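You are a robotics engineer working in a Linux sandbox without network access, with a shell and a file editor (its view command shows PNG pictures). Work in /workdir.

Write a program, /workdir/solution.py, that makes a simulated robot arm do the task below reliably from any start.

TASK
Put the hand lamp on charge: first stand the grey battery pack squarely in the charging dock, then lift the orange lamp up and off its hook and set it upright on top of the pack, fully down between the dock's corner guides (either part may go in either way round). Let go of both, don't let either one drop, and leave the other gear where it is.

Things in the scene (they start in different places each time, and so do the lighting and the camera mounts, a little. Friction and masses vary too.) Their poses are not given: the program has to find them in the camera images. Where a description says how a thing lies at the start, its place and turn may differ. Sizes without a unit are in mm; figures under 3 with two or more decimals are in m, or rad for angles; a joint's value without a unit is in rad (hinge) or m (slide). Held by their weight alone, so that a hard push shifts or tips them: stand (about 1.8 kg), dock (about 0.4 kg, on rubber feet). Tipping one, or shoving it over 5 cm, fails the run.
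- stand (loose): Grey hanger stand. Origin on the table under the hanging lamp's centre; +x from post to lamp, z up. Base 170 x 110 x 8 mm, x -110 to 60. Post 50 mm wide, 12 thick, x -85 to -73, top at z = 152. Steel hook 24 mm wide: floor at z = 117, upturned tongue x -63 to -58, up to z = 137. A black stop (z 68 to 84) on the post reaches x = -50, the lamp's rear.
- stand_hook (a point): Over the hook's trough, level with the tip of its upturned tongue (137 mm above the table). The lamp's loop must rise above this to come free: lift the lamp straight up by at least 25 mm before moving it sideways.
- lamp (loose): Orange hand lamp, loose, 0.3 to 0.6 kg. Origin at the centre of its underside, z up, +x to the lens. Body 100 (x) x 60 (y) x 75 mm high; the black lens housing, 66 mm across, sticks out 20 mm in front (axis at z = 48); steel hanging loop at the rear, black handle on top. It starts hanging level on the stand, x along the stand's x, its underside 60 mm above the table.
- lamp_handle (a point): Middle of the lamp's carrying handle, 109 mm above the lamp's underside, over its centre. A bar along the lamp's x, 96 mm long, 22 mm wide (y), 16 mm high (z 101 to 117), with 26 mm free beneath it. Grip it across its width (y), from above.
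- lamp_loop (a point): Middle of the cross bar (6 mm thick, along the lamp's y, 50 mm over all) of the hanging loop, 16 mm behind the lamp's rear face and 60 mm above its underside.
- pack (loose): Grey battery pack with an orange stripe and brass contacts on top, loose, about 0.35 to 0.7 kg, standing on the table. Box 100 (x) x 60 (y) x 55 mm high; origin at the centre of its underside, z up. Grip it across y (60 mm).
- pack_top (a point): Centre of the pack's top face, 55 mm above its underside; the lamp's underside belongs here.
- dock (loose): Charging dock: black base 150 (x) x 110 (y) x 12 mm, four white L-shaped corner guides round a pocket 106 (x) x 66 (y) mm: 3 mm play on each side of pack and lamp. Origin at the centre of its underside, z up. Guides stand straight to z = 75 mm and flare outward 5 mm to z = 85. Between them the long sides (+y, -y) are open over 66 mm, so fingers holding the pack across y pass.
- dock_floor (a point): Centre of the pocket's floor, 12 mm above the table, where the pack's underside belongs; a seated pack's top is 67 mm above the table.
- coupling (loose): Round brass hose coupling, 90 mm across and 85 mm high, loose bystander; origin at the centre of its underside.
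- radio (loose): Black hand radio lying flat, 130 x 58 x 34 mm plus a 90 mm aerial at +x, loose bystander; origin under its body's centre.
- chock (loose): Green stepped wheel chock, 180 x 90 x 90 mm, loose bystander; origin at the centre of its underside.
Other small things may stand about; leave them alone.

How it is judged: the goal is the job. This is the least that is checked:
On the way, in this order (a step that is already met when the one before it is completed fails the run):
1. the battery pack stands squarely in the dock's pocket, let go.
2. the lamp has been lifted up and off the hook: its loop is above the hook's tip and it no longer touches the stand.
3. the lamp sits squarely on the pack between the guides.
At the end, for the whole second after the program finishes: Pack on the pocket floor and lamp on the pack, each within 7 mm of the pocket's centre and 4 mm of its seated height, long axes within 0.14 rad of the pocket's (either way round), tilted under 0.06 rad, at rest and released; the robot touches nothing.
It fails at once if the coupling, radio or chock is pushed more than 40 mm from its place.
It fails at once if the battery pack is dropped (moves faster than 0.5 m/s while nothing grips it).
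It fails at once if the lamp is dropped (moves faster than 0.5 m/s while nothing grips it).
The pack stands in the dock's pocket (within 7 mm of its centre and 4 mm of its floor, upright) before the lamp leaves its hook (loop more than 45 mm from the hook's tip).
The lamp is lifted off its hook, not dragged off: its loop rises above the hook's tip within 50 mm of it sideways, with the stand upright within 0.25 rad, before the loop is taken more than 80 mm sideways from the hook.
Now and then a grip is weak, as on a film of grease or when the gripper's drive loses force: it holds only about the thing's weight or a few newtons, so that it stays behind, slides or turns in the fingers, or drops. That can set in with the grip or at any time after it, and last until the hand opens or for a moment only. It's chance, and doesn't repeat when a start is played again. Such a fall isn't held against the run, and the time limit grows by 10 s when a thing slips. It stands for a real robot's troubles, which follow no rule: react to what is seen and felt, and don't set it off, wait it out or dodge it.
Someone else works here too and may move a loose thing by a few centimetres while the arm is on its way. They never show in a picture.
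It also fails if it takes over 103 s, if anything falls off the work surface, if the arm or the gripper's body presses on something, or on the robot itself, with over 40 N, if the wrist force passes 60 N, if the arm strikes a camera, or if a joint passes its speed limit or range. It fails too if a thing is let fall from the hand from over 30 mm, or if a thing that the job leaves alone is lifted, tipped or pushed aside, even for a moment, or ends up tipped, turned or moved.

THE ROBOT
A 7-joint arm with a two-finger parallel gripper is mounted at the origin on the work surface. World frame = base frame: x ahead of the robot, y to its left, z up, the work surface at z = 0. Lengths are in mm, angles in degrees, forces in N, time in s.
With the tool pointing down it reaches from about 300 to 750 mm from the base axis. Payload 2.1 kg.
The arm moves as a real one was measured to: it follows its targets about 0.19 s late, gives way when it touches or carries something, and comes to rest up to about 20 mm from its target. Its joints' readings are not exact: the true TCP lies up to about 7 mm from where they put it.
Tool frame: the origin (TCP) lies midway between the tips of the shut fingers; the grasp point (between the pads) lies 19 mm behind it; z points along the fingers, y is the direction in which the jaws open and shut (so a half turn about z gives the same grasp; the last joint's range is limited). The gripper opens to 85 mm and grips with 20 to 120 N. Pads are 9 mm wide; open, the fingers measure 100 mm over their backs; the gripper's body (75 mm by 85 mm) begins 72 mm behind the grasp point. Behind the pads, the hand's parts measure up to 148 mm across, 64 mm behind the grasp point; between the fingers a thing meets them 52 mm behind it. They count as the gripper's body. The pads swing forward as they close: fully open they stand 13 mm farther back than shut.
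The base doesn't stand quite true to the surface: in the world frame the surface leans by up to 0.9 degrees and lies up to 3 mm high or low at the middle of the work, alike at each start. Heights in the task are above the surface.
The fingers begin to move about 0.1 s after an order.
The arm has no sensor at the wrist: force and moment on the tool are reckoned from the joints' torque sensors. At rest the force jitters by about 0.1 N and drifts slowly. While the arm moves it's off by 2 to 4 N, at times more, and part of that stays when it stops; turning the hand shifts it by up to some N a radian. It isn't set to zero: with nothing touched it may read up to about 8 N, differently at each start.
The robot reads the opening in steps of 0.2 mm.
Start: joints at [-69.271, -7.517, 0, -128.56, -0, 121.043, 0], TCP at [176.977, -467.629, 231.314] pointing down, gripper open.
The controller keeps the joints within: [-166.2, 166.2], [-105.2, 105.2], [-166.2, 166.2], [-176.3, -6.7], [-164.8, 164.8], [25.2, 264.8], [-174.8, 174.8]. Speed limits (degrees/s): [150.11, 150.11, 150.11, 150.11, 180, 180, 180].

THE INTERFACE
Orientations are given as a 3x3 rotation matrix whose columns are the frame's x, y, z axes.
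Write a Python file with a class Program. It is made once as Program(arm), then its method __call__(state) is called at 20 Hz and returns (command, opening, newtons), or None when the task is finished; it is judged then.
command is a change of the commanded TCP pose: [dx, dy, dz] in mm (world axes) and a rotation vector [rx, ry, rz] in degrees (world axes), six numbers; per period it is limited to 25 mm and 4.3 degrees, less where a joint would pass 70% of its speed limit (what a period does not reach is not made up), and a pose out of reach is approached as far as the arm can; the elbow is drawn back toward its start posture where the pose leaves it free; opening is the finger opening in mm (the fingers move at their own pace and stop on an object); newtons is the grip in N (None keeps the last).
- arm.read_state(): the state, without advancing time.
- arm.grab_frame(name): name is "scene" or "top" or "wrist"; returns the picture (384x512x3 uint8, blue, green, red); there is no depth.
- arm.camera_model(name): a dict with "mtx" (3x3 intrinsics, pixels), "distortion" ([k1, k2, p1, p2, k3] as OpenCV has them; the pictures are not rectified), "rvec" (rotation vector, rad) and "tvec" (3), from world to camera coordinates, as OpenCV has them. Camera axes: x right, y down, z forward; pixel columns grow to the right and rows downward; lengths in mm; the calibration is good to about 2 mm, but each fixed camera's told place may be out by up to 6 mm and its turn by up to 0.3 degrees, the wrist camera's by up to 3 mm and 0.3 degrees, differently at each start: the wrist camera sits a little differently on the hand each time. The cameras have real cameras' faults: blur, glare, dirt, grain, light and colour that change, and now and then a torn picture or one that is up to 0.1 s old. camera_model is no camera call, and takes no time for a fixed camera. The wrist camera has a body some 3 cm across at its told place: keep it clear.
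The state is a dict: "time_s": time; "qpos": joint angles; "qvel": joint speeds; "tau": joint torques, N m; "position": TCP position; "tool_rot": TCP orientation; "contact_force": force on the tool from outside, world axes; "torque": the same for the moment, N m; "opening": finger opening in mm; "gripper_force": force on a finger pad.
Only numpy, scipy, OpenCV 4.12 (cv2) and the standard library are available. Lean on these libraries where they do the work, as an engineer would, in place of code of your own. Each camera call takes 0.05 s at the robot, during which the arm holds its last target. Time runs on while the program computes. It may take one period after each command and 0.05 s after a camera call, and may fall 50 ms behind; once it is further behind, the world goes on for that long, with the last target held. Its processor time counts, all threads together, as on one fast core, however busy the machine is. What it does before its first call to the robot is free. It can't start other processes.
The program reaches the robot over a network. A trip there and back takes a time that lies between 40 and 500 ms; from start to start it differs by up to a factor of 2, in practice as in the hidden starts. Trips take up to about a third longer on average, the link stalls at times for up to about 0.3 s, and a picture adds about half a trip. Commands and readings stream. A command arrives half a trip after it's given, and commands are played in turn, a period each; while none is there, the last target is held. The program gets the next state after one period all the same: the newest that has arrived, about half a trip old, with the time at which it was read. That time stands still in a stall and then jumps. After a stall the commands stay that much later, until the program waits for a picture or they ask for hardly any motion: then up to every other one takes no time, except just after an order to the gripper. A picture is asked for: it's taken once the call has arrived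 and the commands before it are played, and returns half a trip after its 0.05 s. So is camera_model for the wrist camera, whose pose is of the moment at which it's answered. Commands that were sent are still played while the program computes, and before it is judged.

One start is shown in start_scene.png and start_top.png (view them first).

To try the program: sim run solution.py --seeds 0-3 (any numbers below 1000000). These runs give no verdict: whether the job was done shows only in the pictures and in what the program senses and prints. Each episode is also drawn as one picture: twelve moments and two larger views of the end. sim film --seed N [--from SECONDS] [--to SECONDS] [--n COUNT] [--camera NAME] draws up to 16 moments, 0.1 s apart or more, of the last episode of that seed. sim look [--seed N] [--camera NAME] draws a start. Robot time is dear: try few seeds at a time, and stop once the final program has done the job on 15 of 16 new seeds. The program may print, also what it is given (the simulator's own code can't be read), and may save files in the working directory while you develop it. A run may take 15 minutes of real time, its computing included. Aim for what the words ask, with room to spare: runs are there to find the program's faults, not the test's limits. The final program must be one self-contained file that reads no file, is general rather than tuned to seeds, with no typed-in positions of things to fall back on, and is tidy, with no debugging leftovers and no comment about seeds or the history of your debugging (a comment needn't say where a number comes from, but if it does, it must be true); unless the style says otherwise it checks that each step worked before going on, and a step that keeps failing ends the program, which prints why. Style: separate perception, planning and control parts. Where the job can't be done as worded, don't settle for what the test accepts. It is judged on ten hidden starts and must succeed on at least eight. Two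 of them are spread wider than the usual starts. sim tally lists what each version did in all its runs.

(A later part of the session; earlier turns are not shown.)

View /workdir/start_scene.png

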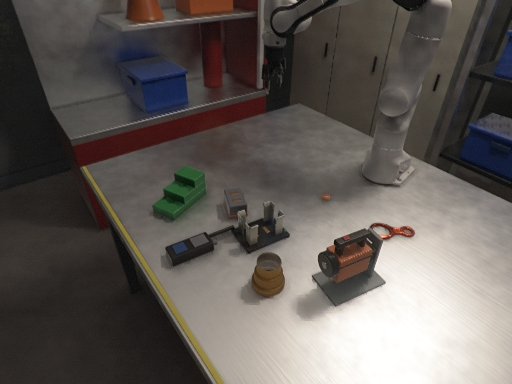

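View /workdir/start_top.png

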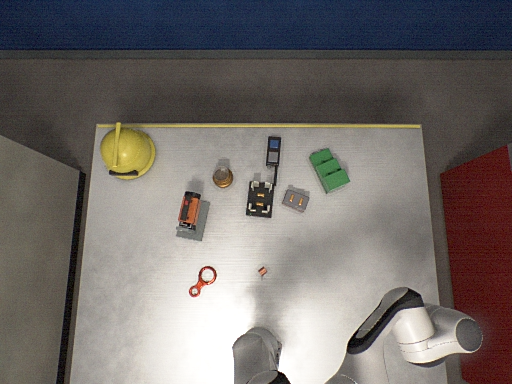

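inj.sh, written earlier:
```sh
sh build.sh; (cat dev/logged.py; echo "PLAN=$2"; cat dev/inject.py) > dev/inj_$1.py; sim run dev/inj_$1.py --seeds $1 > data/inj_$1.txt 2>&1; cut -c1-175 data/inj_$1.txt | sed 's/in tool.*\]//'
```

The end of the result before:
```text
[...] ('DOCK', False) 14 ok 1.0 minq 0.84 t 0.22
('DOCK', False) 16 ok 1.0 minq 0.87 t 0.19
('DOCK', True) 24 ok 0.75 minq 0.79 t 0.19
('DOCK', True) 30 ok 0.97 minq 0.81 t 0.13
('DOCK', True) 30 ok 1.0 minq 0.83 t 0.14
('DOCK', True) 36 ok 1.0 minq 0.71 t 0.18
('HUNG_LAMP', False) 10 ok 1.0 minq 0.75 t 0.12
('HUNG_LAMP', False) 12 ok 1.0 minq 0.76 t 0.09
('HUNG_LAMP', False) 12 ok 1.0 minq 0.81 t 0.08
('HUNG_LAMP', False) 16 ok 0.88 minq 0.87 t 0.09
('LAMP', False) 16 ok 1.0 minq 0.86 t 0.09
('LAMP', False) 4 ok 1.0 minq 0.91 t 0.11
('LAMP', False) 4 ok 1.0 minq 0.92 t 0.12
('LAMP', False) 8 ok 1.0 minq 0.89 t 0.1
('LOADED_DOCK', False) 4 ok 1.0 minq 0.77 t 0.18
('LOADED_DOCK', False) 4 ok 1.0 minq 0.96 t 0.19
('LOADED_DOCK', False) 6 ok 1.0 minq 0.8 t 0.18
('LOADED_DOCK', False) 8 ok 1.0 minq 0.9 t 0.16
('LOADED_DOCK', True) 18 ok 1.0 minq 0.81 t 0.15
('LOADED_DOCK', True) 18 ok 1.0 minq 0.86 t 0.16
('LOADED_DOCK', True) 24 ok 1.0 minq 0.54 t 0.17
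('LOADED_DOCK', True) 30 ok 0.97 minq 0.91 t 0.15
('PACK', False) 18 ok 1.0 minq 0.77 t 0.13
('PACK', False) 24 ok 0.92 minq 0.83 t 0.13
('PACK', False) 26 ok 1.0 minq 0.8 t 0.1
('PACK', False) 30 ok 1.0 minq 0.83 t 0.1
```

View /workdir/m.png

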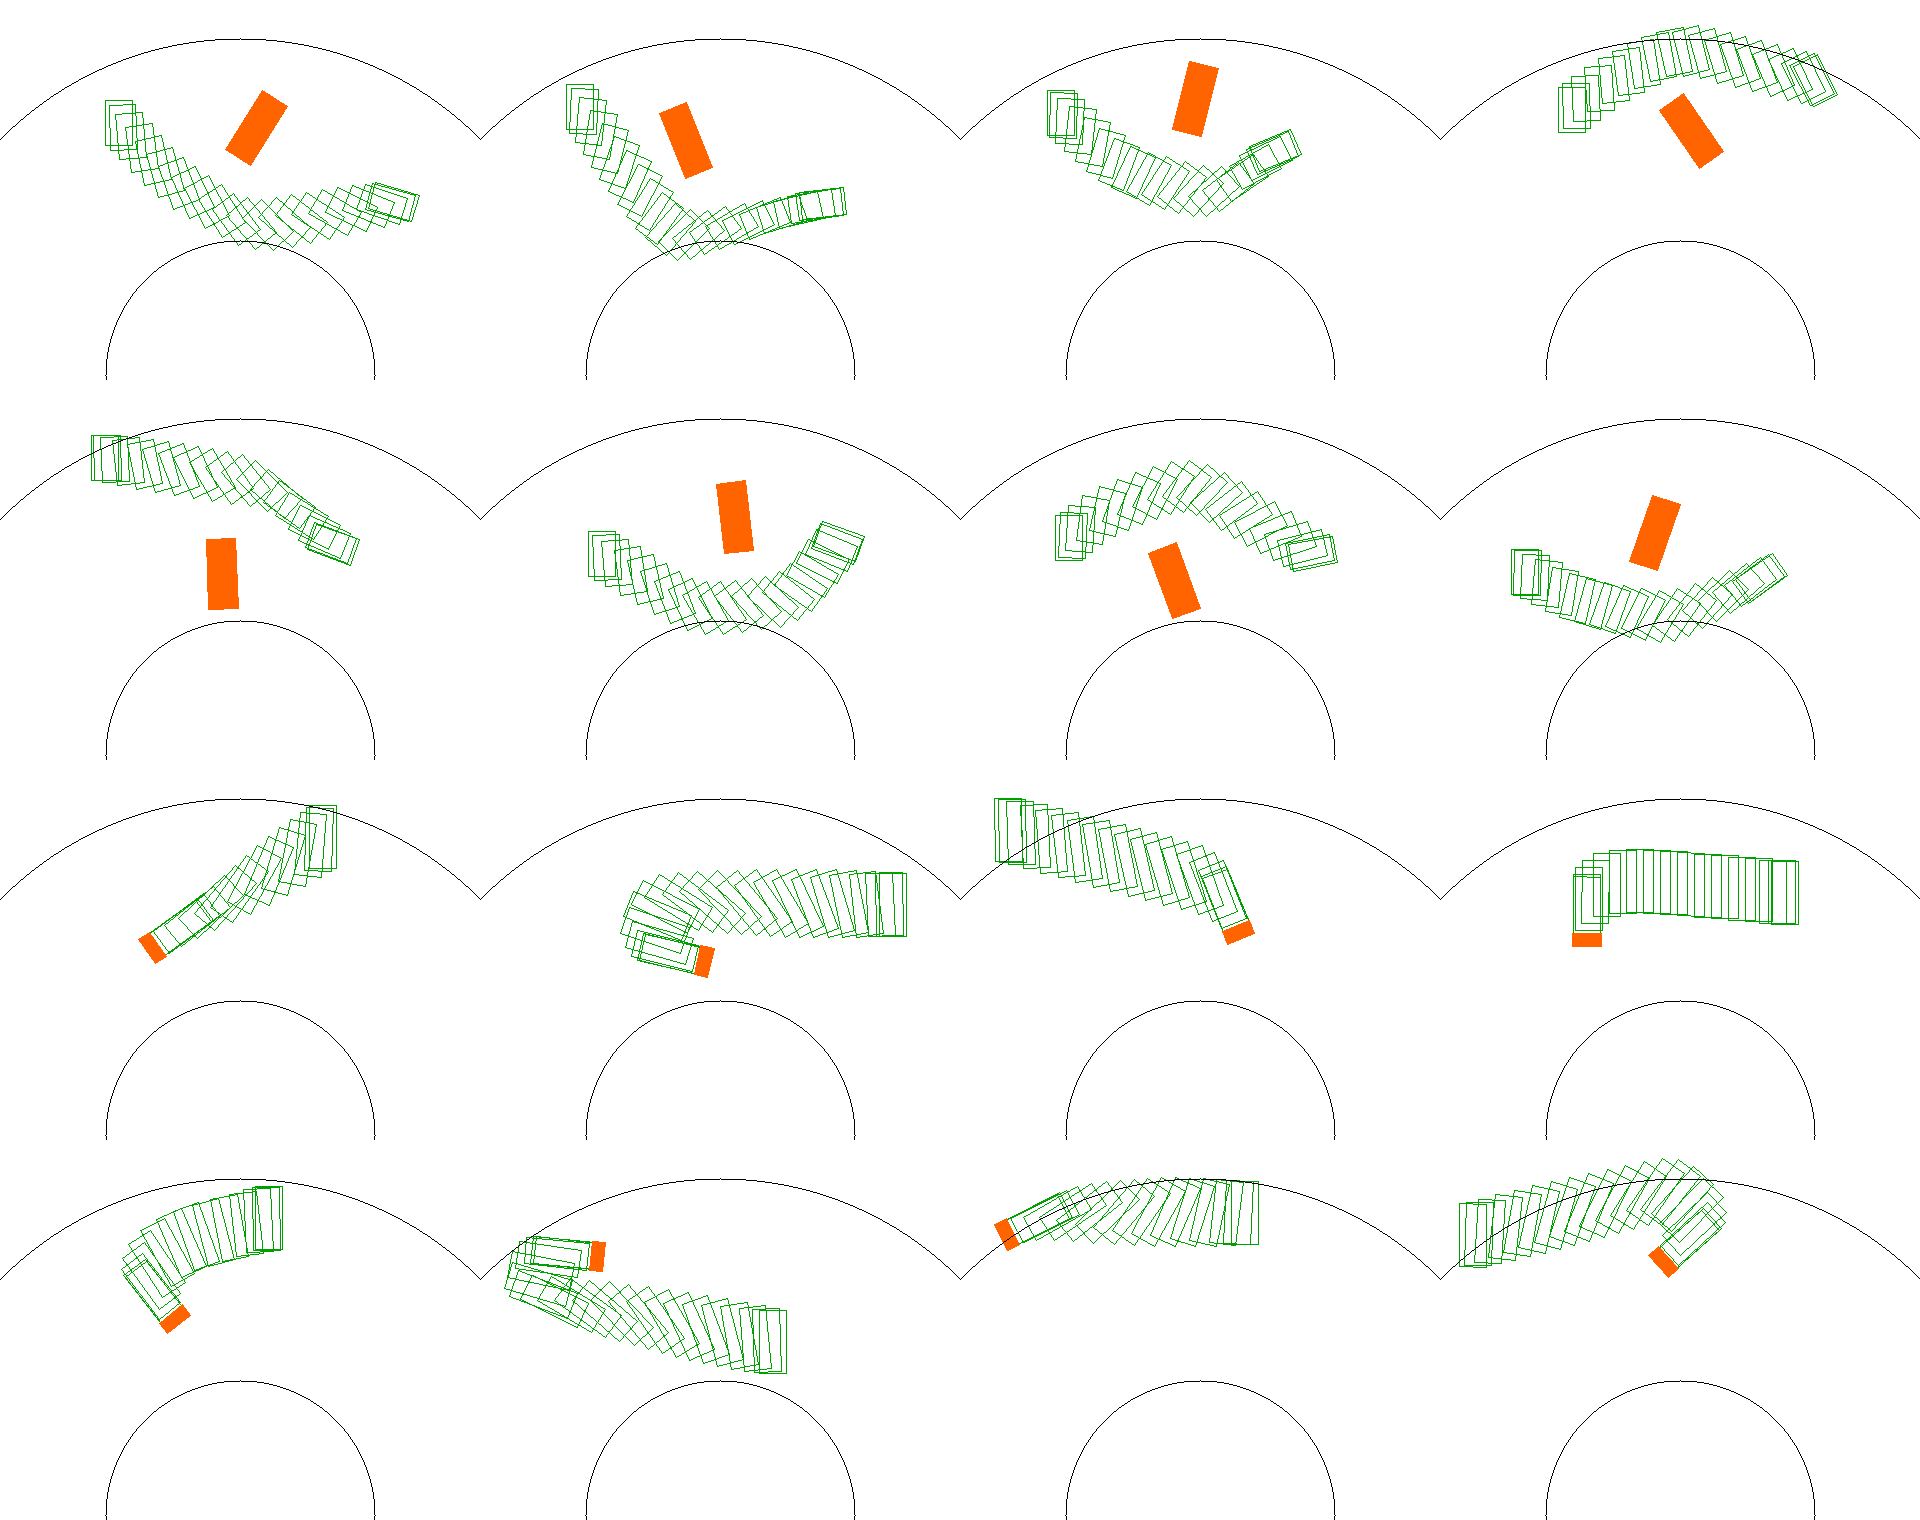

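```bash
cd /workdir; sh inj.sh 14 "[('latedock','pack',(5,5)),('latedock','lamp',(14,0))]" > a.txt & sleep 2; sh inj.sh 15 "[('droplift','lamp',162),('latedock','lamp',(0,7))]" > b.txt; wait; cat a.txt b.txt
```

```bash
cd /workdir; awk 'length>100{print FILENAME": "FNR}' solution.py; sed -n '/-- planning/,$p' solution.py
```

```text
seed 14: ran (65.73 s, 2.71 s of it while the program computed)
  peaks (forces smoothed over 0.04 s; joint_speed as a share of its limit): {'wrist_N': 15.01, 'joint_speed': 0.43}
  printed:
    /workdir/data/run_22174.pkl
      6.1    fit_near DOCK q=0.85 [613.3 321.6  -1.5   0.2   1.4 158.7]  0.25s
      9.5    fit_near PACK q=0.81 [ 460.4 -223.1   -0.    -0.5    0.3   75.4]  0.12s
     11.4    fit_near PACK q=0.83 [ 460.6 -221.8   -0.2   -1.     0.7   75.8]  0.13s
     14.4    fit_held PACK q=0.88 [ 464.  -220.9    0.9   -1.1    0.3   75.9]  0.02s
     16.7    fit_held PACK q=0.84 [ 465.6 -221.9  117.7   -1.2    0.3   76.1]  0.02s
     21.9    fit_held PACK q=0.81 [614.2 321.  116.2   0.7   2.  159.3]  0.03s
     21.9    fit_near DOCK q=0.88 [611.8 322.3  -0.9   0.3   1.4 158.7]  0.21s
    INJECT ('latedock', 'pack', (5, 5))
     26.5    fit_held PACK q=0.82 [616.4 329.   68.1   0.    1.  158.9]  0.03s
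     26.3 s  the pack caught on the way in
     28.5    fit_held PACK q=0.82 [616.6 328.9 123.4   0.1   1.4 158.6]  0.02s
     28.5    fit_near DOCK q=0.86 [614.9 324.1  -0.3   0.4   1.6 158.6]  0.20s
     37.2    fit_near PACK q=0.86 [616.4 320.8  12.4   0.6   0.9 158.6]  0.14s
     37.2    fit_near DOCK q=0.91 [615.7 323.5  -0.9   0.2   1.7 158.5]  0.22s
     36.9 s  the pack is seated
     39.5    fit_near HUNG_LAMP q=0.90 [637.6  52.1  57.6  -1.1  -0.9  19.8]  0.13s
     41.2    fit_near HUNG_LAMP q=0.90 [635.7  53.2  60.2  -1.   -0.6  19.7]  0.13s
     44.0    fit_held LAMP q=0.73 [635.3  54.2  60.9  -1.1  -0.7  19.9]  0.02s
     45.7    fit_held LAMP q=0.73 [633.2  53.8  96.9  -1.1  -0.7  19.9]  0.02s
     49.2    fit_held LAMP q=0.73 [613.4 325.6 118.8  -0.2  -1.4 -21.7]  0.03s
     49.2    fit_near LOADED_DOCK q=0.91 [616.1 323.5  -1.4   0.6   1.8 158.6]  0.25s
    INJECT ('latedock', 'lamp', (14, 0))
     53.2    fit_held LAMP q=0.74 [631.8 326.   85.5  -0.4  -2.5 -21.6]  0.02s
     53.0 s  the lamp caught on the way in
     55.0    fit_held LAMP q=0.71 [630.3 326.3 110.3  -0.4  -1.6 -21.3]  0.01s
     55.0    fit_near LOADED_DOCK q=0.91 [615.7 323.1  -0.9   0.7   1.9 158.6]  0.14s
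     56.9    fit_held LAMP q=0.71 [608.9 325.  119.5  -0.8  -1.3 -21.3]  0.01s
     56.9    fit_near LOADED_DOCK q=0.83 [616.3 323.4  -0.2   0.7   1.9 158.5]  0.14s
     64.1    fit_near LAMP q=0.90 [617.5 322.3  64.8  -0.3  -1.3 -21.7]  0.09s
     64.1    fit_near LOADED_DOCK q=0.92 [615.6 322.4  -2.9   0.8   1.7 158.5]  0.14s
     63.8 s  the lamp is seated
     63.8 s  done: the lamp is on charge
seed 14 drawn, picture: /workdir/pics/film_36_14.png
1 run
seed 15: ran (55.28 s, 2.59 s of it while the program computed)
  peaks (forces smoothed over 0.04 s; joint_speed as a share of its limit): {'wrist_N': 12.98, 'joint_speed': 0.45}
  printed:
    /workdir/data/run_65208.pkl
      4.3    fit_near DOCK q=0.81 [439.8 -68.3   0.8  -1.1  -0.7  19.1]  0.23s
      6.5    fit_near PACK q=0.93 [ 419.2 -316.6   -1.5   -1.    -0.5   56.5]  0.15s
      8.7    fit_near PACK q=0.95 [ 418.3 -314.8   -0.3   -0.5   -0.2   56.5]  0.15s
     11.7    fit_held PACK q=0.91 [ 421.4 -316.8    1.9   -0.3    0.1   56.7]  0.03s
     13.1    fit_held PACK q=0.95 [ 422.7 -316.8   37.3    0.1    0.1   56.7]  0.02s
     14.9    fit_held PACK q=0.95 [ 420.7 -316.4  121.1    0.3   -0.1   56.5]  0.02s
     17.8    fit_held PACK q=0.74 [435.  -65.4 122.7  -0.7  -0.4  19. ]  0.02s
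     17.8    fit_near DOCK q=0.83 [439.5 -65.7   1.5  -1.1  -1.2  19. ]  0.17s
     24.9    fit_near PACK q=0.82 [437.4 -69.9  13.9  -0.2   0.4  18.9]  0.13s
     24.9    fit_near DOCK q=0.75 [436.6 -69.1  -2.1  -1.2   1.7  18.8]  0.20s
     24.8 s  the pack is seated
     27.7    fit_near HUNG_LAMP q=0.80 [412.4 253.2  53.5   0.3  -1.7 -22.2]  0.11s
     29.3    fit_near HUNG_LAMP q=0.85 [409.8 255.5  56.9   0.4  -1.5 -22.2]  0.11s
     31.9    fit_held LAMP q=0.64 [409.  256.5  58.1   1.4  -1.8 -22.1]  0.02s
    INJECT ('droplift', 'lamp', 162) 32.4833
     33.1 s  lamp: it slipped out of the fingers
     36.4    fit_near LAMP q=0.42 [394.7 259.   92.9  -2.5  -0.8 -22.6]  0.13s
     36.4    fit_fallen LAMP q=0.79 [412.2 254.   53.5  -0.1  -1.8 -22.2]  0.32s
     38.2    fit_near LAMP q=0.88 [410.3 257.6  57.1   0.7  -1.4 -22.2]  0.11s
     40.8    fit_held LAMP q=0.68 [409.8 258.   58.2   1.3  -1.9 -22.2]  0.02s
     42.7    fit_held LAMP q=0.66 [405.1 257.7  92.5   0.7  -1.9 -21.9]  0.04s
     46.5    fit_held LAMP q=0.75 [435.9 -68.4 118.1  -1.8   3.1  18.9]  0.01s
     46.5    fit_near LOADED_DOCK q=0.82 [436.9 -68.3  -1.5  -1.1   1.7  19.1]  0.14s
    INJECT ('latedock', 'lamp', (0, 7))
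     53.6    fit_near LAMP q=0.87 [439.4 -66.9  68.2  -1.   -0.6  18.9]  0.12s
     53.6    fit_near LOADED_DOCK q=0.88 [439.9 -68.4  -1.3  -1.2  -0.8  18.8]  0.15s
     53.5 s  the lamp is seated
     53.5 s  done: the lamp is on charge
seed 15 drawn, picture: /workdir/pics/film_37_15.png
1 run
```

```text
solution.py: 128
# ------------------------------------------------------------------------------------ planning

PERIOD = 0.05
DOWN = pose(rotation=np.diag([1.0, -1.0, -1.0]))
TRAVEL_HEIGHT = 215     # of the empty hand's TCP: over the hanging lamp
CARRY_HEIGHT = 120      # of a carried thing's underside: over the guides and the bystanders
OVERHEAD_HEIGHT = 215   # the same where no way leads round the stand
ENTRY_HEIGHT = 100      # the same for the last lining up over the guides
GUIDE_HEIGHT = 85
HOOK_LIFT = 36          # how far the lamp is lifted straight up from its hook
STEP_OFF = 45           # how far it is then taken forward, away from the hook
REACH = (300, 730)

# Heights are the TCP's over the thing's underside: when gripping it, just before, and to view it.
Item = namedtuple("Item", "name width gape seat grip_height near_height view_height")
PACK_ITEM = Item("pack", 60, 80, DOCK_FLOOR, 16, 108, TRAVEL_HEIGHT)
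LAMP_ITEM = Item("lamp", 22, 70, PACK_TOP, 88, 140, 190)


def coordinates(tool):
    """Position, then yaw, pitch and roll from pointing straight down."""
    angles = Rotation.from_matrix((tool @ DOWN)[:3, :3]).as_euler("ZYX", degrees=True)
    return np.r_[tool[:3, 3], angles]


def from_coordinates(c):
    return pose(c[:3], Rotation.from_euler("ZYX", c[3:], degrees=True).as_matrix()) @ DOWN


def trajectory(tools, speed, ramp=0.6, turn_speed=60):
    """Coordinates for each period through the tool poses, with the corners rounded off."""
    knots = np.array([coordinates(T) for T in tools])
    legs = np.diff(knots, axis=0)
    times = np.maximum(norm(legs[:, :3], axis=1) / speed, norm(legs[:, 3:], axis=1) / turn_speed)
    times = np.r_[0, np.cumsum(times + 1e-6)]
    half = round(ramp / PERIOD) // 2
    ticks = np.arange(-half, times[-1] / PERIOD + half + 1) * PERIOD
    path = np.column_stack([np.interp(ticks, times, column) for column in knots.T])
    return ndimage.uniform_filter1d(path, 2 * half + 1, axis=0, mode="nearest")


def over(thing, height):
    """The tool pose on the thing's z axis with the jaws across its y."""
    return thing @ pose((0, 0, height)) @ DOWN


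def outward(thing):
    return facing(thing, thing[:, 3])


def pack_turn(pack, dock, lamp, mount):
    """The pack's pose, that way round which turns the wrist least and keeps its camera clear."""
    def cost(T):
        camera = (over(T, 0) @ mount)[:2, 3]
        bearing = np.degrees(np.arctan2(T[1, 3], T[0, 3]))
        return (abs(yaw_of(T) - yaw_of(outward(dock)))
                + 1000 * (max(abs(yaw_of(T) - bearing), abs(yaw_of(T)) - 15) > 145)
                + 4 * max(0, 130 - norm(camera - lamp[:2, 3])))

    return min(pack, pack @ pose(yaw=180), key=cost)


def travel_route(start, end):
    """Tool poses that take the empty hand up, wide of the arm's base and to the end."""
    route = [at_height(start, TRAVEL_HEIGHT)] if start[2, 3] < TRAVEL_HEIGHT - 5 else []
    line = np.linspace(coordinates(route[0] if route else start), coordinates(end), 20)
    nearest = norm(line[:, :2], axis=1).argmin()
    radius, wanted = norm(line[nearest, :2]), REACH[0] + 50
    if radius < wanted and 0 < nearest < len(line) - 1:
        route.append(from_coordinates(line[nearest] * np.r_[[wanted / radius] * 2, 1, 1, 1, 1]))
    return route + [end]


def carry_route(start, end, stand, lamp_hangs):
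    """Tool poses from start to end that take a load round the stand, or else over it."""
    low, high = np.array([-85, -33]), np.array([70 if lamp_hangs else -55, 33])
    wanted, least = 120, 95

    def clearance(points):
        local = apply(inv(stand), np.c_[points, np.full(len(points), stand[2, 3])])[:, :2]
        return norm(np.maximum(np.maximum(low - local, local - high), 0), axis=1).min()

    def length(route):
        return norm(np.diff(route, axis=0), axis=1).cumsum()

    def shortfall(route):
        along = np.vstack([np.linspace(a, b, 30) for a, b in zip(route, route[1:])])
        return min(wanted, clearance(route[[0, -1]])) - clearance(along)

    corners = itertools.product((low[0] - wanted, high[0] + wanted),
                                (low[1] - 0.6 * wanted, high[1] + 0.6 * wanted))
    vias = [apply(stand, (x, y, 0))[:2] for x, y in corners]
    vias = [v * np.clip(norm(v), *REACH) / norm(v) for v in vias]
    routes = [np.array([start[:2, 3], *middle, end[:2, 3]])
              for n in range(3) for middle in itertools.permutations(vias, n)]
    route = min(routes, key=lambda r: length(r)[-1] + 20 * max(0, shortfall(r)))
    if shortfall(route) > wanted - least:
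        return [raised(T, OVERHEAD_HEIGHT - CARRY_HEIGHT) for T in (start, end)] + [end]
    shares = length(route) / max(length(route)[-1], 1e-6)
    blends = coordinates(start) + np.outer(shares, coordinates(end) - coordinates(start))
    return [from_coordinates(np.r_[xy, blend[2:]]) for xy, blend in zip(route[1:], blends)]


def is_seated(thing, dock, item):
    offset = difference(facing(inv(dock) @ thing, np.array([1, 0])), pose((0, 0, item.seat)))
    return (np.all(np.abs(offset[:3]) < (5.5, 5.5, 7)) and norm(offset[3:5]) < 3.5
            and abs(offset[5]) < 6)


# ------------------------------------------------------------------------------------- control

class Mishap(Exception):
    """A step has gone wrong and may be tried again."""


# The arm's links as modified Denavit-Hartenberg (a, d, alpha), and a model of its softness: joint
# springs (N m/rad), a spring at the flange (N/m, N m/rad) and dry friction in the joints (N m).
LINKS = [(0, 333, 0), (0, 0, -90), (0, 316, 90), (82.5, 0, 90), (-82.5, 384, -90), (0, 0, 90),
         (88, 0, 90)]
JOINT_SPRINGS = np.diag([40, 30, 50, 25, 35, 25, 10])
FLANGE_SPRING = np.diag([400, 400, 400, 15, 15, 15])
FRICTION = np.array([0.55, 0.92, 0.55, 0.95, 0.75, 0.76, 0.4])
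FROM_SI = np.r_[[1000.0] * 3, [180 / np.pi] * 3]
GRIP_FORCE = 100
TYPICAL_WEIGHT = 4.8


def jacobians(state):
    """The Jacobians, in SI units, of the TCP and of the flange."""
    T, axes, origins = np.eye(4), [], []
    for (a, d, alpha), angle in zip(LINKS, state["qpos"]):
        T = T @ pose((a, 0, 0), turn((alpha, 0, 0))) @ pose((0, 0, d), yaw=angle)
        axes.append(T[:3, 2])
        origins.append(T[:3, 3])
    return [np.c_[np.cross(axes, point - np.array(origins)) / 1000, axes].T
            for point in (state["position"], apply(T, (0, 0, 107)))]


class Servo:
    """Makes the TCP follow a goal. Its motions are generators that yield a command per period.

    Friction and the load are offset ahead by the model; the rest of the error is learnt as a trim,
    by comparing the reading with what was asked for one lag earlier.
    """

    def __init__(self, state):
        self.readings = deque([state], maxlen=4)
        self.fresh = False
        self.goal = coordinates(self.tool)
        self.sent = self.aim = self.tool
        self.asked = deque([self.goal] * 10, maxlen=10)
        self.trim, self.sliding = np.zeros(6), np.zeros(7)
        self.opening, self.load = 85, 0.0
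        self.grip, self.stirred = None, False

    @property
    def state(self):
        return self.readings[-1]

    @property
    def tool(self):
        return tool_pose(self.state)

    @property
    def target(self):
        return from_coordinates(self.goal)

    def read(self, state):
        self.fresh = state["time_s"] > self.state["time_s"]
        if self.fresh:
            self.readings.append(state)
        if self.grip is not None:
            self.stirred |= (abs(state["opening"] - self.grip["opening"]) > 0.9
                             or state["gripper_force"] < 0.8 * self.grip["gripper_force"])

    def note_grip(self):
        """Take the grip as it is now for the norm; any change from it sets `stirred`."""
        self.grip, self.stirred = self.state, False

    def forget_grip(self):
        self.grip, self.stirred, self.load = None, False, 0.0

    def grip_is_firm(self):
        return self.state["gripper_force"] > 0.8 * GRIP_FORCE

    def force(self):
        return np.median([s["contact_force"] for s in list(self.readings)[-3:]], axis=0)

    def speed(self):
        first = self.readings[max(-3, -len(self.readings))]
        twist = difference(self.tool, tool_pose(first)) * (1, 1, 1, 4, 4, 3)
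        return norm(twist) / max(self.state["time_s"] - first["time_s"], PERIOD)

    def step(self, learn=1.0):
        """One period's command; `learn` weighs the trim's update, for all axes or for each."""
        if self.grip is not None and self.state["opening"] < self.grip["opening"] - 8:
            raise Mishap("it slipped out of the fingers")
        asked = np.array(self.asked)
        if self.fresh:
            pace = np.ptp(asked, axis=0) * (1, 1, 1, 4, 4, 4) / (len(asked) * PERIOD)
            error = asked[1:8].mean(axis=0) - coordinates(self.tool) - self.trim
            error -= np.clip(error, -0.25, 0.25) * (1, 1, 1, 0.6, 0.6, 0.6)
            self.trim += 0.14 * learn * error / (1 + (pace / 18) ** 2 + (norm(pace) / 130) ** 2)
            self.trim = np.clip(self.trim, *np.outer((-1, 1), (30, 30, 30, 6, 4, 4)))
        self.asked.append(self.goal + self.trim)
        aim = from_coordinates(self.asked[-1])

        J, flange = jacobians(self.state)
        joint_step = np.linalg.pinv(J) @ (difference(aim, self.aim) / FROM_SI)
        self.sliding = np.clip(self.sliding + np.degrees(joint_step) / 0.08, -1, 1)
        torque = 0.75 * FRICTION * self.sliding + J[2] * self.load
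        stiffness = JOINT_SPRINGS + flange.T @ FLANGE_SPRING @ flange
        command = difference(nudged(aim, J @ np.linalg.solve(stiffness, torque) * FROM_SI),
                             self.sent)
        command /= max(1, norm(command[:3]) / 24, norm(command[3:]) / 4.2)
        self.aim, self.sent = aim, nudged(self.sent, command)
        yield command, self.opening, GRIP_FORCE

    def move(self, tools, speed):
        """Go through the tool poses; stop short if a held thing stirs in the fingers."""
        for goal in trajectory([self.target, *tools], speed):
            if self.stirred:
                return
            self.goal = goal
            yield from self.step()

    def wait(self, done, least, most, learn=0.0):
        """Hold the goal for `least` seconds, then until done() or for `most` in all."""
        for tick in range(round(most / PERIOD)):
            if tick * PERIOD >= least and self.fresh and done():
                return
            yield from self.step(learn)

    def settle(self, tolerance):
        def there():
            miss = np.abs(self.goal - coordinates(self.tool))
            return np.all(miss < tolerance * np.array([1, 1, 2, 0.7, 0.7, 0.7]))

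        yield from self.wait(there, 0.25, 1.5, learn=1.0)

    def come_to_rest(self):
        yield from self.wait(lambda: self.speed() < 6, 0.25, 1.5)

    def feel(self, legs, limit, free_above=-np.inf):
        """Go down along (tool pose, speed) legs; stop and return True if pushed back by `limit`.

        The trim is held below `free_above`, where guides may be steering the hand.
        """
        rest, start, path = self.force(), self.target, []
        for tool, speed in legs:
            path.extend(trajectory([start, tool], speed, ramp=0))
            start = tool
        path = ndimage.uniform_filter1d(path + [path[-1]] * 7, 5, axis=0, mode="nearest")
        for goal in path:
            push = self.force() - rest
            if push[2] > limit or norm(push) > 2 * limit:
                self.goal = np.r_[self.goal[:2], self.tool[2, 3] - 4, self.goal[3:]]
                return True
            self.goal = goal
            free = self.tool[2, 3] > free_above and push[2] < limit / 2
            yield from self.step(np.array([1, 1, 0, 1, 1, 1]) * free)
        return False

    def set_fingers(self, opening):
        """Order the opening and wait until the fingers have stopped."""
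        def stopped():
            openings = [s["opening"] for s in list(self.readings)[-3:]]
            return np.ptp(openings) < 0.5

        self.opening = opening
        yield from self.wait(stopped, 0.5, 2.0)


# ------------------------------------------------------------------------------------- the job

class GiveUp(Exception):
    """A step keeps failing."""


ATTEMPTS = 5


class Job:
    """The steps of the task. `shapes` and `poses` hold what is believed about each thing."""

    def __init__(self, arm):
        self.cameras = Cameras(arm)
        self.servo = Servo(arm.read_state())
        self.parked = self.servo.target
        self.shapes = {"lamp": HUNG_LAMP, "dock": DOCK, "pack": PACK}
        self.poses = {}
        self.held = None    # the gripped thing's pose in the tool frame

    def say(self, text):
        print(f"{self.servo.state['time_s']:5.1f} s  {text}")

    def run(self):
        try:
            top, scene = self.cameras.fixed()
            for name in self.shapes:
                self.poses[name] = self.candidates(name, top, scene)[0]
            yield from self.find("dock", TRAVEL_HEIGHT)
            yield from self.transfer(PACK_ITEM)
            self.shapes["dock"] = LOADED_DOCK
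            del self.shapes["pack"], self.poses["pack"]
            yield from self.transfer(LAMP_ITEM)
            self.say("done: the lamp is on charge")
        except GiveUp as reason:
            self.say(f"giving up: {reason}")

    def transfer(self, item):
        """Move the item to its seat in the dock, starting over until it is seen seated there."""
        strayed = False
        for attempt in range(ATTEMPTS + 1):
            yield from self.find(item.name, item.view_height, strayed)
            if is_seated(self.poses[item.name], self.poses["dock"], item):
                self.say(f"the {item.name} is seated")
                return
            if attempt == ATTEMPTS:
                raise GiveUp(f"the {item.name} is not seated after {ATTEMPTS} attempts")
            try:
                yield from self.grasp(item)
                yield from self.lift(item)
                yield from self.carry(item)
                yield from self.insert(item)
                strayed = False
            except Mishap as mishap:
                self.say(f"{item.name}: {mishap}")
                strayed = True
            yield from self.let_go(item)

    # Seeing

    def candidates(self, name, top, scene):
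        shape, height = self.shapes[name], 0
        if shape is HUNG_LAMP:
            shape, height = LAMP_AND_STAND, HANGING_HEIGHT
        taken = [T for other, T in self.poses.items() if other not in (name, "stand")]
        fits = survey(shape, top, scene, height, taken)
        if not fits:
            raise GiveUp(f"the fixed cameras do not show the {name}")
        return [fit.pose for fit in fits]

    def look(self):
        yield from self.servo.come_to_rest()
        return self.cameras.wrist()

    def view_of(self, name, sight):
        """The sight's view, knowing what else is in it."""
        others = [part for other, T in self.poses.items()
                  if other != name and apart(T, sight.tool) < 300
                  for part in moved(self.shapes[other].parts, T)]
        return sight.view.among(sight.hand + others)

    def locate(self, name, sight, strayed=False):
        """Update a free thing's pose from the sight; returns whether it was recognised."""
        shape, last, view = self.shapes[name], self.poses[name], self.view_of(name, sight)
        dock = self.poses["dock"]
        floor = dock[2, 3] - (20 if name == "dock" else 10 + 0.025 * apart(last, dock))
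        if self.held is not None:
            fit = fit_near(shape, view, last, SHIFTED, floor)
        elif tilt_of(last) < 4:
            fit = fit_near(shape, view, levelled(last), STANDING, floor)
        else:
            fit = fit_near(shape, view, last, FALLEN, floor)
        if strayed:
            fit = best_of([fit, fit_fallen(shape, view, last, floor)])
        if fit.quality < (CERTAIN if strayed else CREDIBLE):
            return False
        self.poses[name] = facing(fit.pose, last[:, 0]) if shape.symmetric else fit.pose
        return True

    def approach_side(self, name):
        """The thing's pose, that way round in which the hand is to stand over it."""
        if name == "pack":
            return pack_turn(*(self.poses[n] for n in ("pack", "dock", "lamp")), self.cameras.mount)
        return outward(self.poses[name])

    def inspect(self, name, height, strayed):
        """Travel over a thing and locate it, and the dock too if that is close by."""
        above = over(levelled(self.approach_side(name)), height)
        above = at_height(above, np.clip(above[2, 3], TRAVEL_HEIGHT, TRAVEL_HEIGHT + 45))
        yield from self.servo.move(travel_route(self.servo.target, above), 330)
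        for _ in range(2):
            sight = yield from self.look()
            if self.locate(name, sight, strayed):
                if name != "dock" and apart(self.poses[name], self.poses["dock"]) < 100:
                    self.locate("dock", sight)
                return True
            strayed = name != "dock"
        return False

    def find(self, name, height, strayed=False):
        """Locate a thing where it is believed to be, or else where the fixed cameras see it."""
        if (yield from self.inspect(name, height, strayed)):
            return
        self.say(f"the {name} is not where it was expected")
        yield from self.servo.move(travel_route(self.servo.target, self.parked), 330)
        yield from self.servo.come_to_rest()
        for candidate in self.candidates(name, *self.cameras.fixed())[:3]:
            self.poses[name] = candidate
            if (yield from self.inspect(name, height, False)):
                return
        raise GiveUp(f"the {name} cannot be found standing upright")

    def check_hold(self, item):
        """Measure how the item sits in the hand; returns the sight used."""
        for _ in range(3):
            yield from self.servo.come_to_rest()
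            self.servo.note_grip()
            sight = self.cameras.wrist()
            fit = fit_held(self.shapes[item.name], self.view_of(item.name, sight),
                           sight.tool @ self.held)
            if fit.quality > CREDIBLE:
                self.held, self.poses[item.name] = inv(sight.tool) @ fit.pose, fit.pose
                return sight
        self.say(f"the {item.name} is felt but not recognised in the hand")
        return sight

    # Handling

    def holding_at(self, thing):
        """The tool pose that puts the held thing at the given pose."""
        return thing @ inv(self.held)

    def pocket(self, height):
        """The held thing's pose at a height in or over the pocket, with the hand facing outward."""
        dock = outward(self.poses["dock"])
        return dock @ pose((0, 0, height), yaw=0 if self.held[0, 0] > 0 else 180)

    def reach_over(self, item):
        """Bring the open fingers over the item until a look shows it still there."""
        for _ in range(4):
            expected, side = self.poses[item.name], self.approach_side(item.name)
            if tilt_of(side) > 35:
                raise GiveUp(f"the {item.name} has fallen over")
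            near, here = over(side, item.near_height), self.servo.target
            via = at_height(near, here[2, 3])
            yield from self.servo.move([near] if close(via, here, 25, 25) else [via, near], 200)
            seen = self.locate(item.name, (yield from self.look()))
            if seen and close(self.poses[item.name], expected, 8, 6):
                return over(facing(self.poses[item.name], side[:, 0]), item.grip_height)
        raise Mishap("it is not seen lying still under the hand")

    def grasp(self, item):
        servo, name = self.servo, item.name
        servo.opening = item.gape
        grip = yield from self.reach_over(item)
        if (yield from servo.feel([(grip @ pose((0, 0, -45)), 80), (grip, 70)], limit=9)):
            raise Mishap("the fingers met something on the way down")
        yield from servo.settle(2)
        if self.shapes[name] is HUNG_LAMP:
            self.shapes.update(lamp=LAMP, stand=STAND)
            self.poses["stand"] = levelled(self.poses[name])
        for _ in range(3):
            yield from servo.set_fingers(0)
            if not -8 < servo.state["opening"] - item.width < 3:
                raise Mishap(f"the fingers closed to {servo.state['opening']:.0f} mm")
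            self.held = inv(grip) @ self.poses[name]
            yield from self.check_hold(item)
            if abs(self.held[0, 3]) > 12:
                raise Mishap("it is gripped off its middle")
            if servo.grip_is_firm():
                return
            self.say(f"the grip on the {name} is weak")
            servo.forget_grip()
            yield from servo.set_fingers(item.gape)
        raise Mishap("no firm grip")

    def lift(self, item):
        """Lift the item straight up; if it slides it is put back, unless it has left its hook."""
        servo, origin, gripped = self.servo, self.poses[item.name], self.held
        hooked = item is LAMP_ITEM and close(origin, self.poses["stand"], 15, 15)
        height = max(self.poses["dock"][2, 3] + CARRY_HEIGHT, origin[2, 3] + 10)
        servo.goal[:2] = (servo.goal[:2] + servo.tool[:2, 3]) / 2
        if hooked:
            height = origin[2, 3] + HOOK_LIFT
            servo.goal[:2] -= 2.5 * origin[:2, 0]    # keeps the loop off the hook's tongue
        servo.load = TYPICAL_WEIGHT
        for _ in range(4):
            rise = height - (servo.target @ self.held)[2, 3]
            yield from servo.move([raised(servo.target, rise)], 60 if hooked else 120)
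            yield from self.check_hold(item)
            risen = self.poses[item.name][2, 3] - origin[2, 3]
            if not (servo.grip_is_firm() and close(self.held, gripped, 8, 6)):
                self.say(f"the {item.name} slides in the fingers")
                out_of_trough = hooked and risen > 16
                if not out_of_trough and (yield from self.set_down(item, origin)):
                    raise Mishap("put back, to be gripped anew")
            if (servo.tool @ self.held)[2, 3] > height - 6:
                return
        raise GiveUp(f"the {item.name} does not come up")

    def carry(self, item):
        """Take the item over the dock, stopping to measure the hold anew whenever it stirs."""
        lamp_hangs = "stand" not in self.poses
        stand = self.poses["lamp" if lamp_hangs else "stand"]
        for _ in range(8):
            thing, end = self.servo.target @ self.held, self.pocket(CARRY_HEIGHT)
            if item is LAMP_ITEM and apart(thing, stand) < STEP_OFF - 5:
                thing = pose(apply(stand, (STEP_OFF, 0, 0)), thing[:3, :3])
            start = self.holding_at(at_height(levelled(thing), end[2, 3]))
            route = carry_route(start, self.holding_at(end), stand, lamp_hangs)
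            yield from self.servo.move([start, *route], 190)
            if not self.servo.stirred:
                return
            self.say(f"the {item.name} stirs in the fingers")
            yield from self.check_hold(item)
            restored = at_height(levelled(self.servo.target @ self.held), end[2, 3])
            yield from self.servo.move([self.holding_at(restored)], 100)
        raise GiveUp(f"the {item.name} keeps moving in the fingers")

    def line_up(self, item):
        """Come to rest just over the guides, going by one picture of both the item and the dock."""
        servo = self.servo
        for _ in range(6):
            yield from servo.settle(2.5)
            sight = yield from self.check_hold(item)
            seen = self.locate("dock", sight)
            hover = self.holding_at(self.pocket(CARRY_HEIGHT))
            if not seen:
                yield from servo.move([hover @ pose((45, 20, 0))], 100)
            elif not close(at_height(hover, sight.tool[2, 3]), sight.tool, 9, 4):
                yield from servo.move([hover], 100)
            else:
                yield from servo.move([self.holding_at(self.pocket(ENTRY_HEIGHT))], 60)
                yield from servo.settle(1.2)
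                if not servo.stirred:
                    return
        raise GiveUp(f"the {item.name} cannot be lined up with the dock")

    def insert(self, item):
        for _ in range(3):
            yield from self.line_up(item)
            if (yield from self.set_down(item, self.pocket(item.seat))):
                return
            self.say(f"the {item.name} caught on the way in")
            rise = self.pocket(CARRY_HEIGHT)[2, 3] - self.poses[item.name][2, 3]
            yield from self.servo.move([raised(self.servo.target, rise)], 80)
        raise GiveUp(f"the {item.name} does not go into the pocket")

    def set_down(self, item, place):
        """Lower the held item until it bears; returns whether that is at the place's height."""
        servo, end = self.servo, self.holding_at(place)
        brisk = [(end @ pose((0, 0, -12)), 55)] if servo.goal[2] > end[2, 3] + 20 else []
        guided = self.poses["dock"][2, 3] + GUIDE_HEIGHT - place[2, 3]
        yield from servo.feel(brisk + [(end @ pose((0, 0, 28)), 30)], limit=9,
                              free_above=end[2, 3] + guided - 3)
        yield from servo.come_to_rest()
        if servo.tool[2, 3] - end[2, 3] < 7:
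            return True
        yield from self.check_hold(item)
        return self.poses[item.name][2, 3] - place[2, 3] < 7

    def let_go(self, item):
        servo = self.servo
        if self.held is not None:
            self.poses[item.name] = servo.tool @ self.held
        self.held = None
        servo.forget_grip()
        yield from servo.set_fingers(item.gape)
        yield from servo.move([servo.target @ pose((0, 0, -30))], 120)


class Program:
    def __init__(self, arm):
        self.job = Job(arm)
        self.steps = self.job.run()

    def __call__(self, state):
        self.job.servo.read(state)
        return next(self.steps, None)
```

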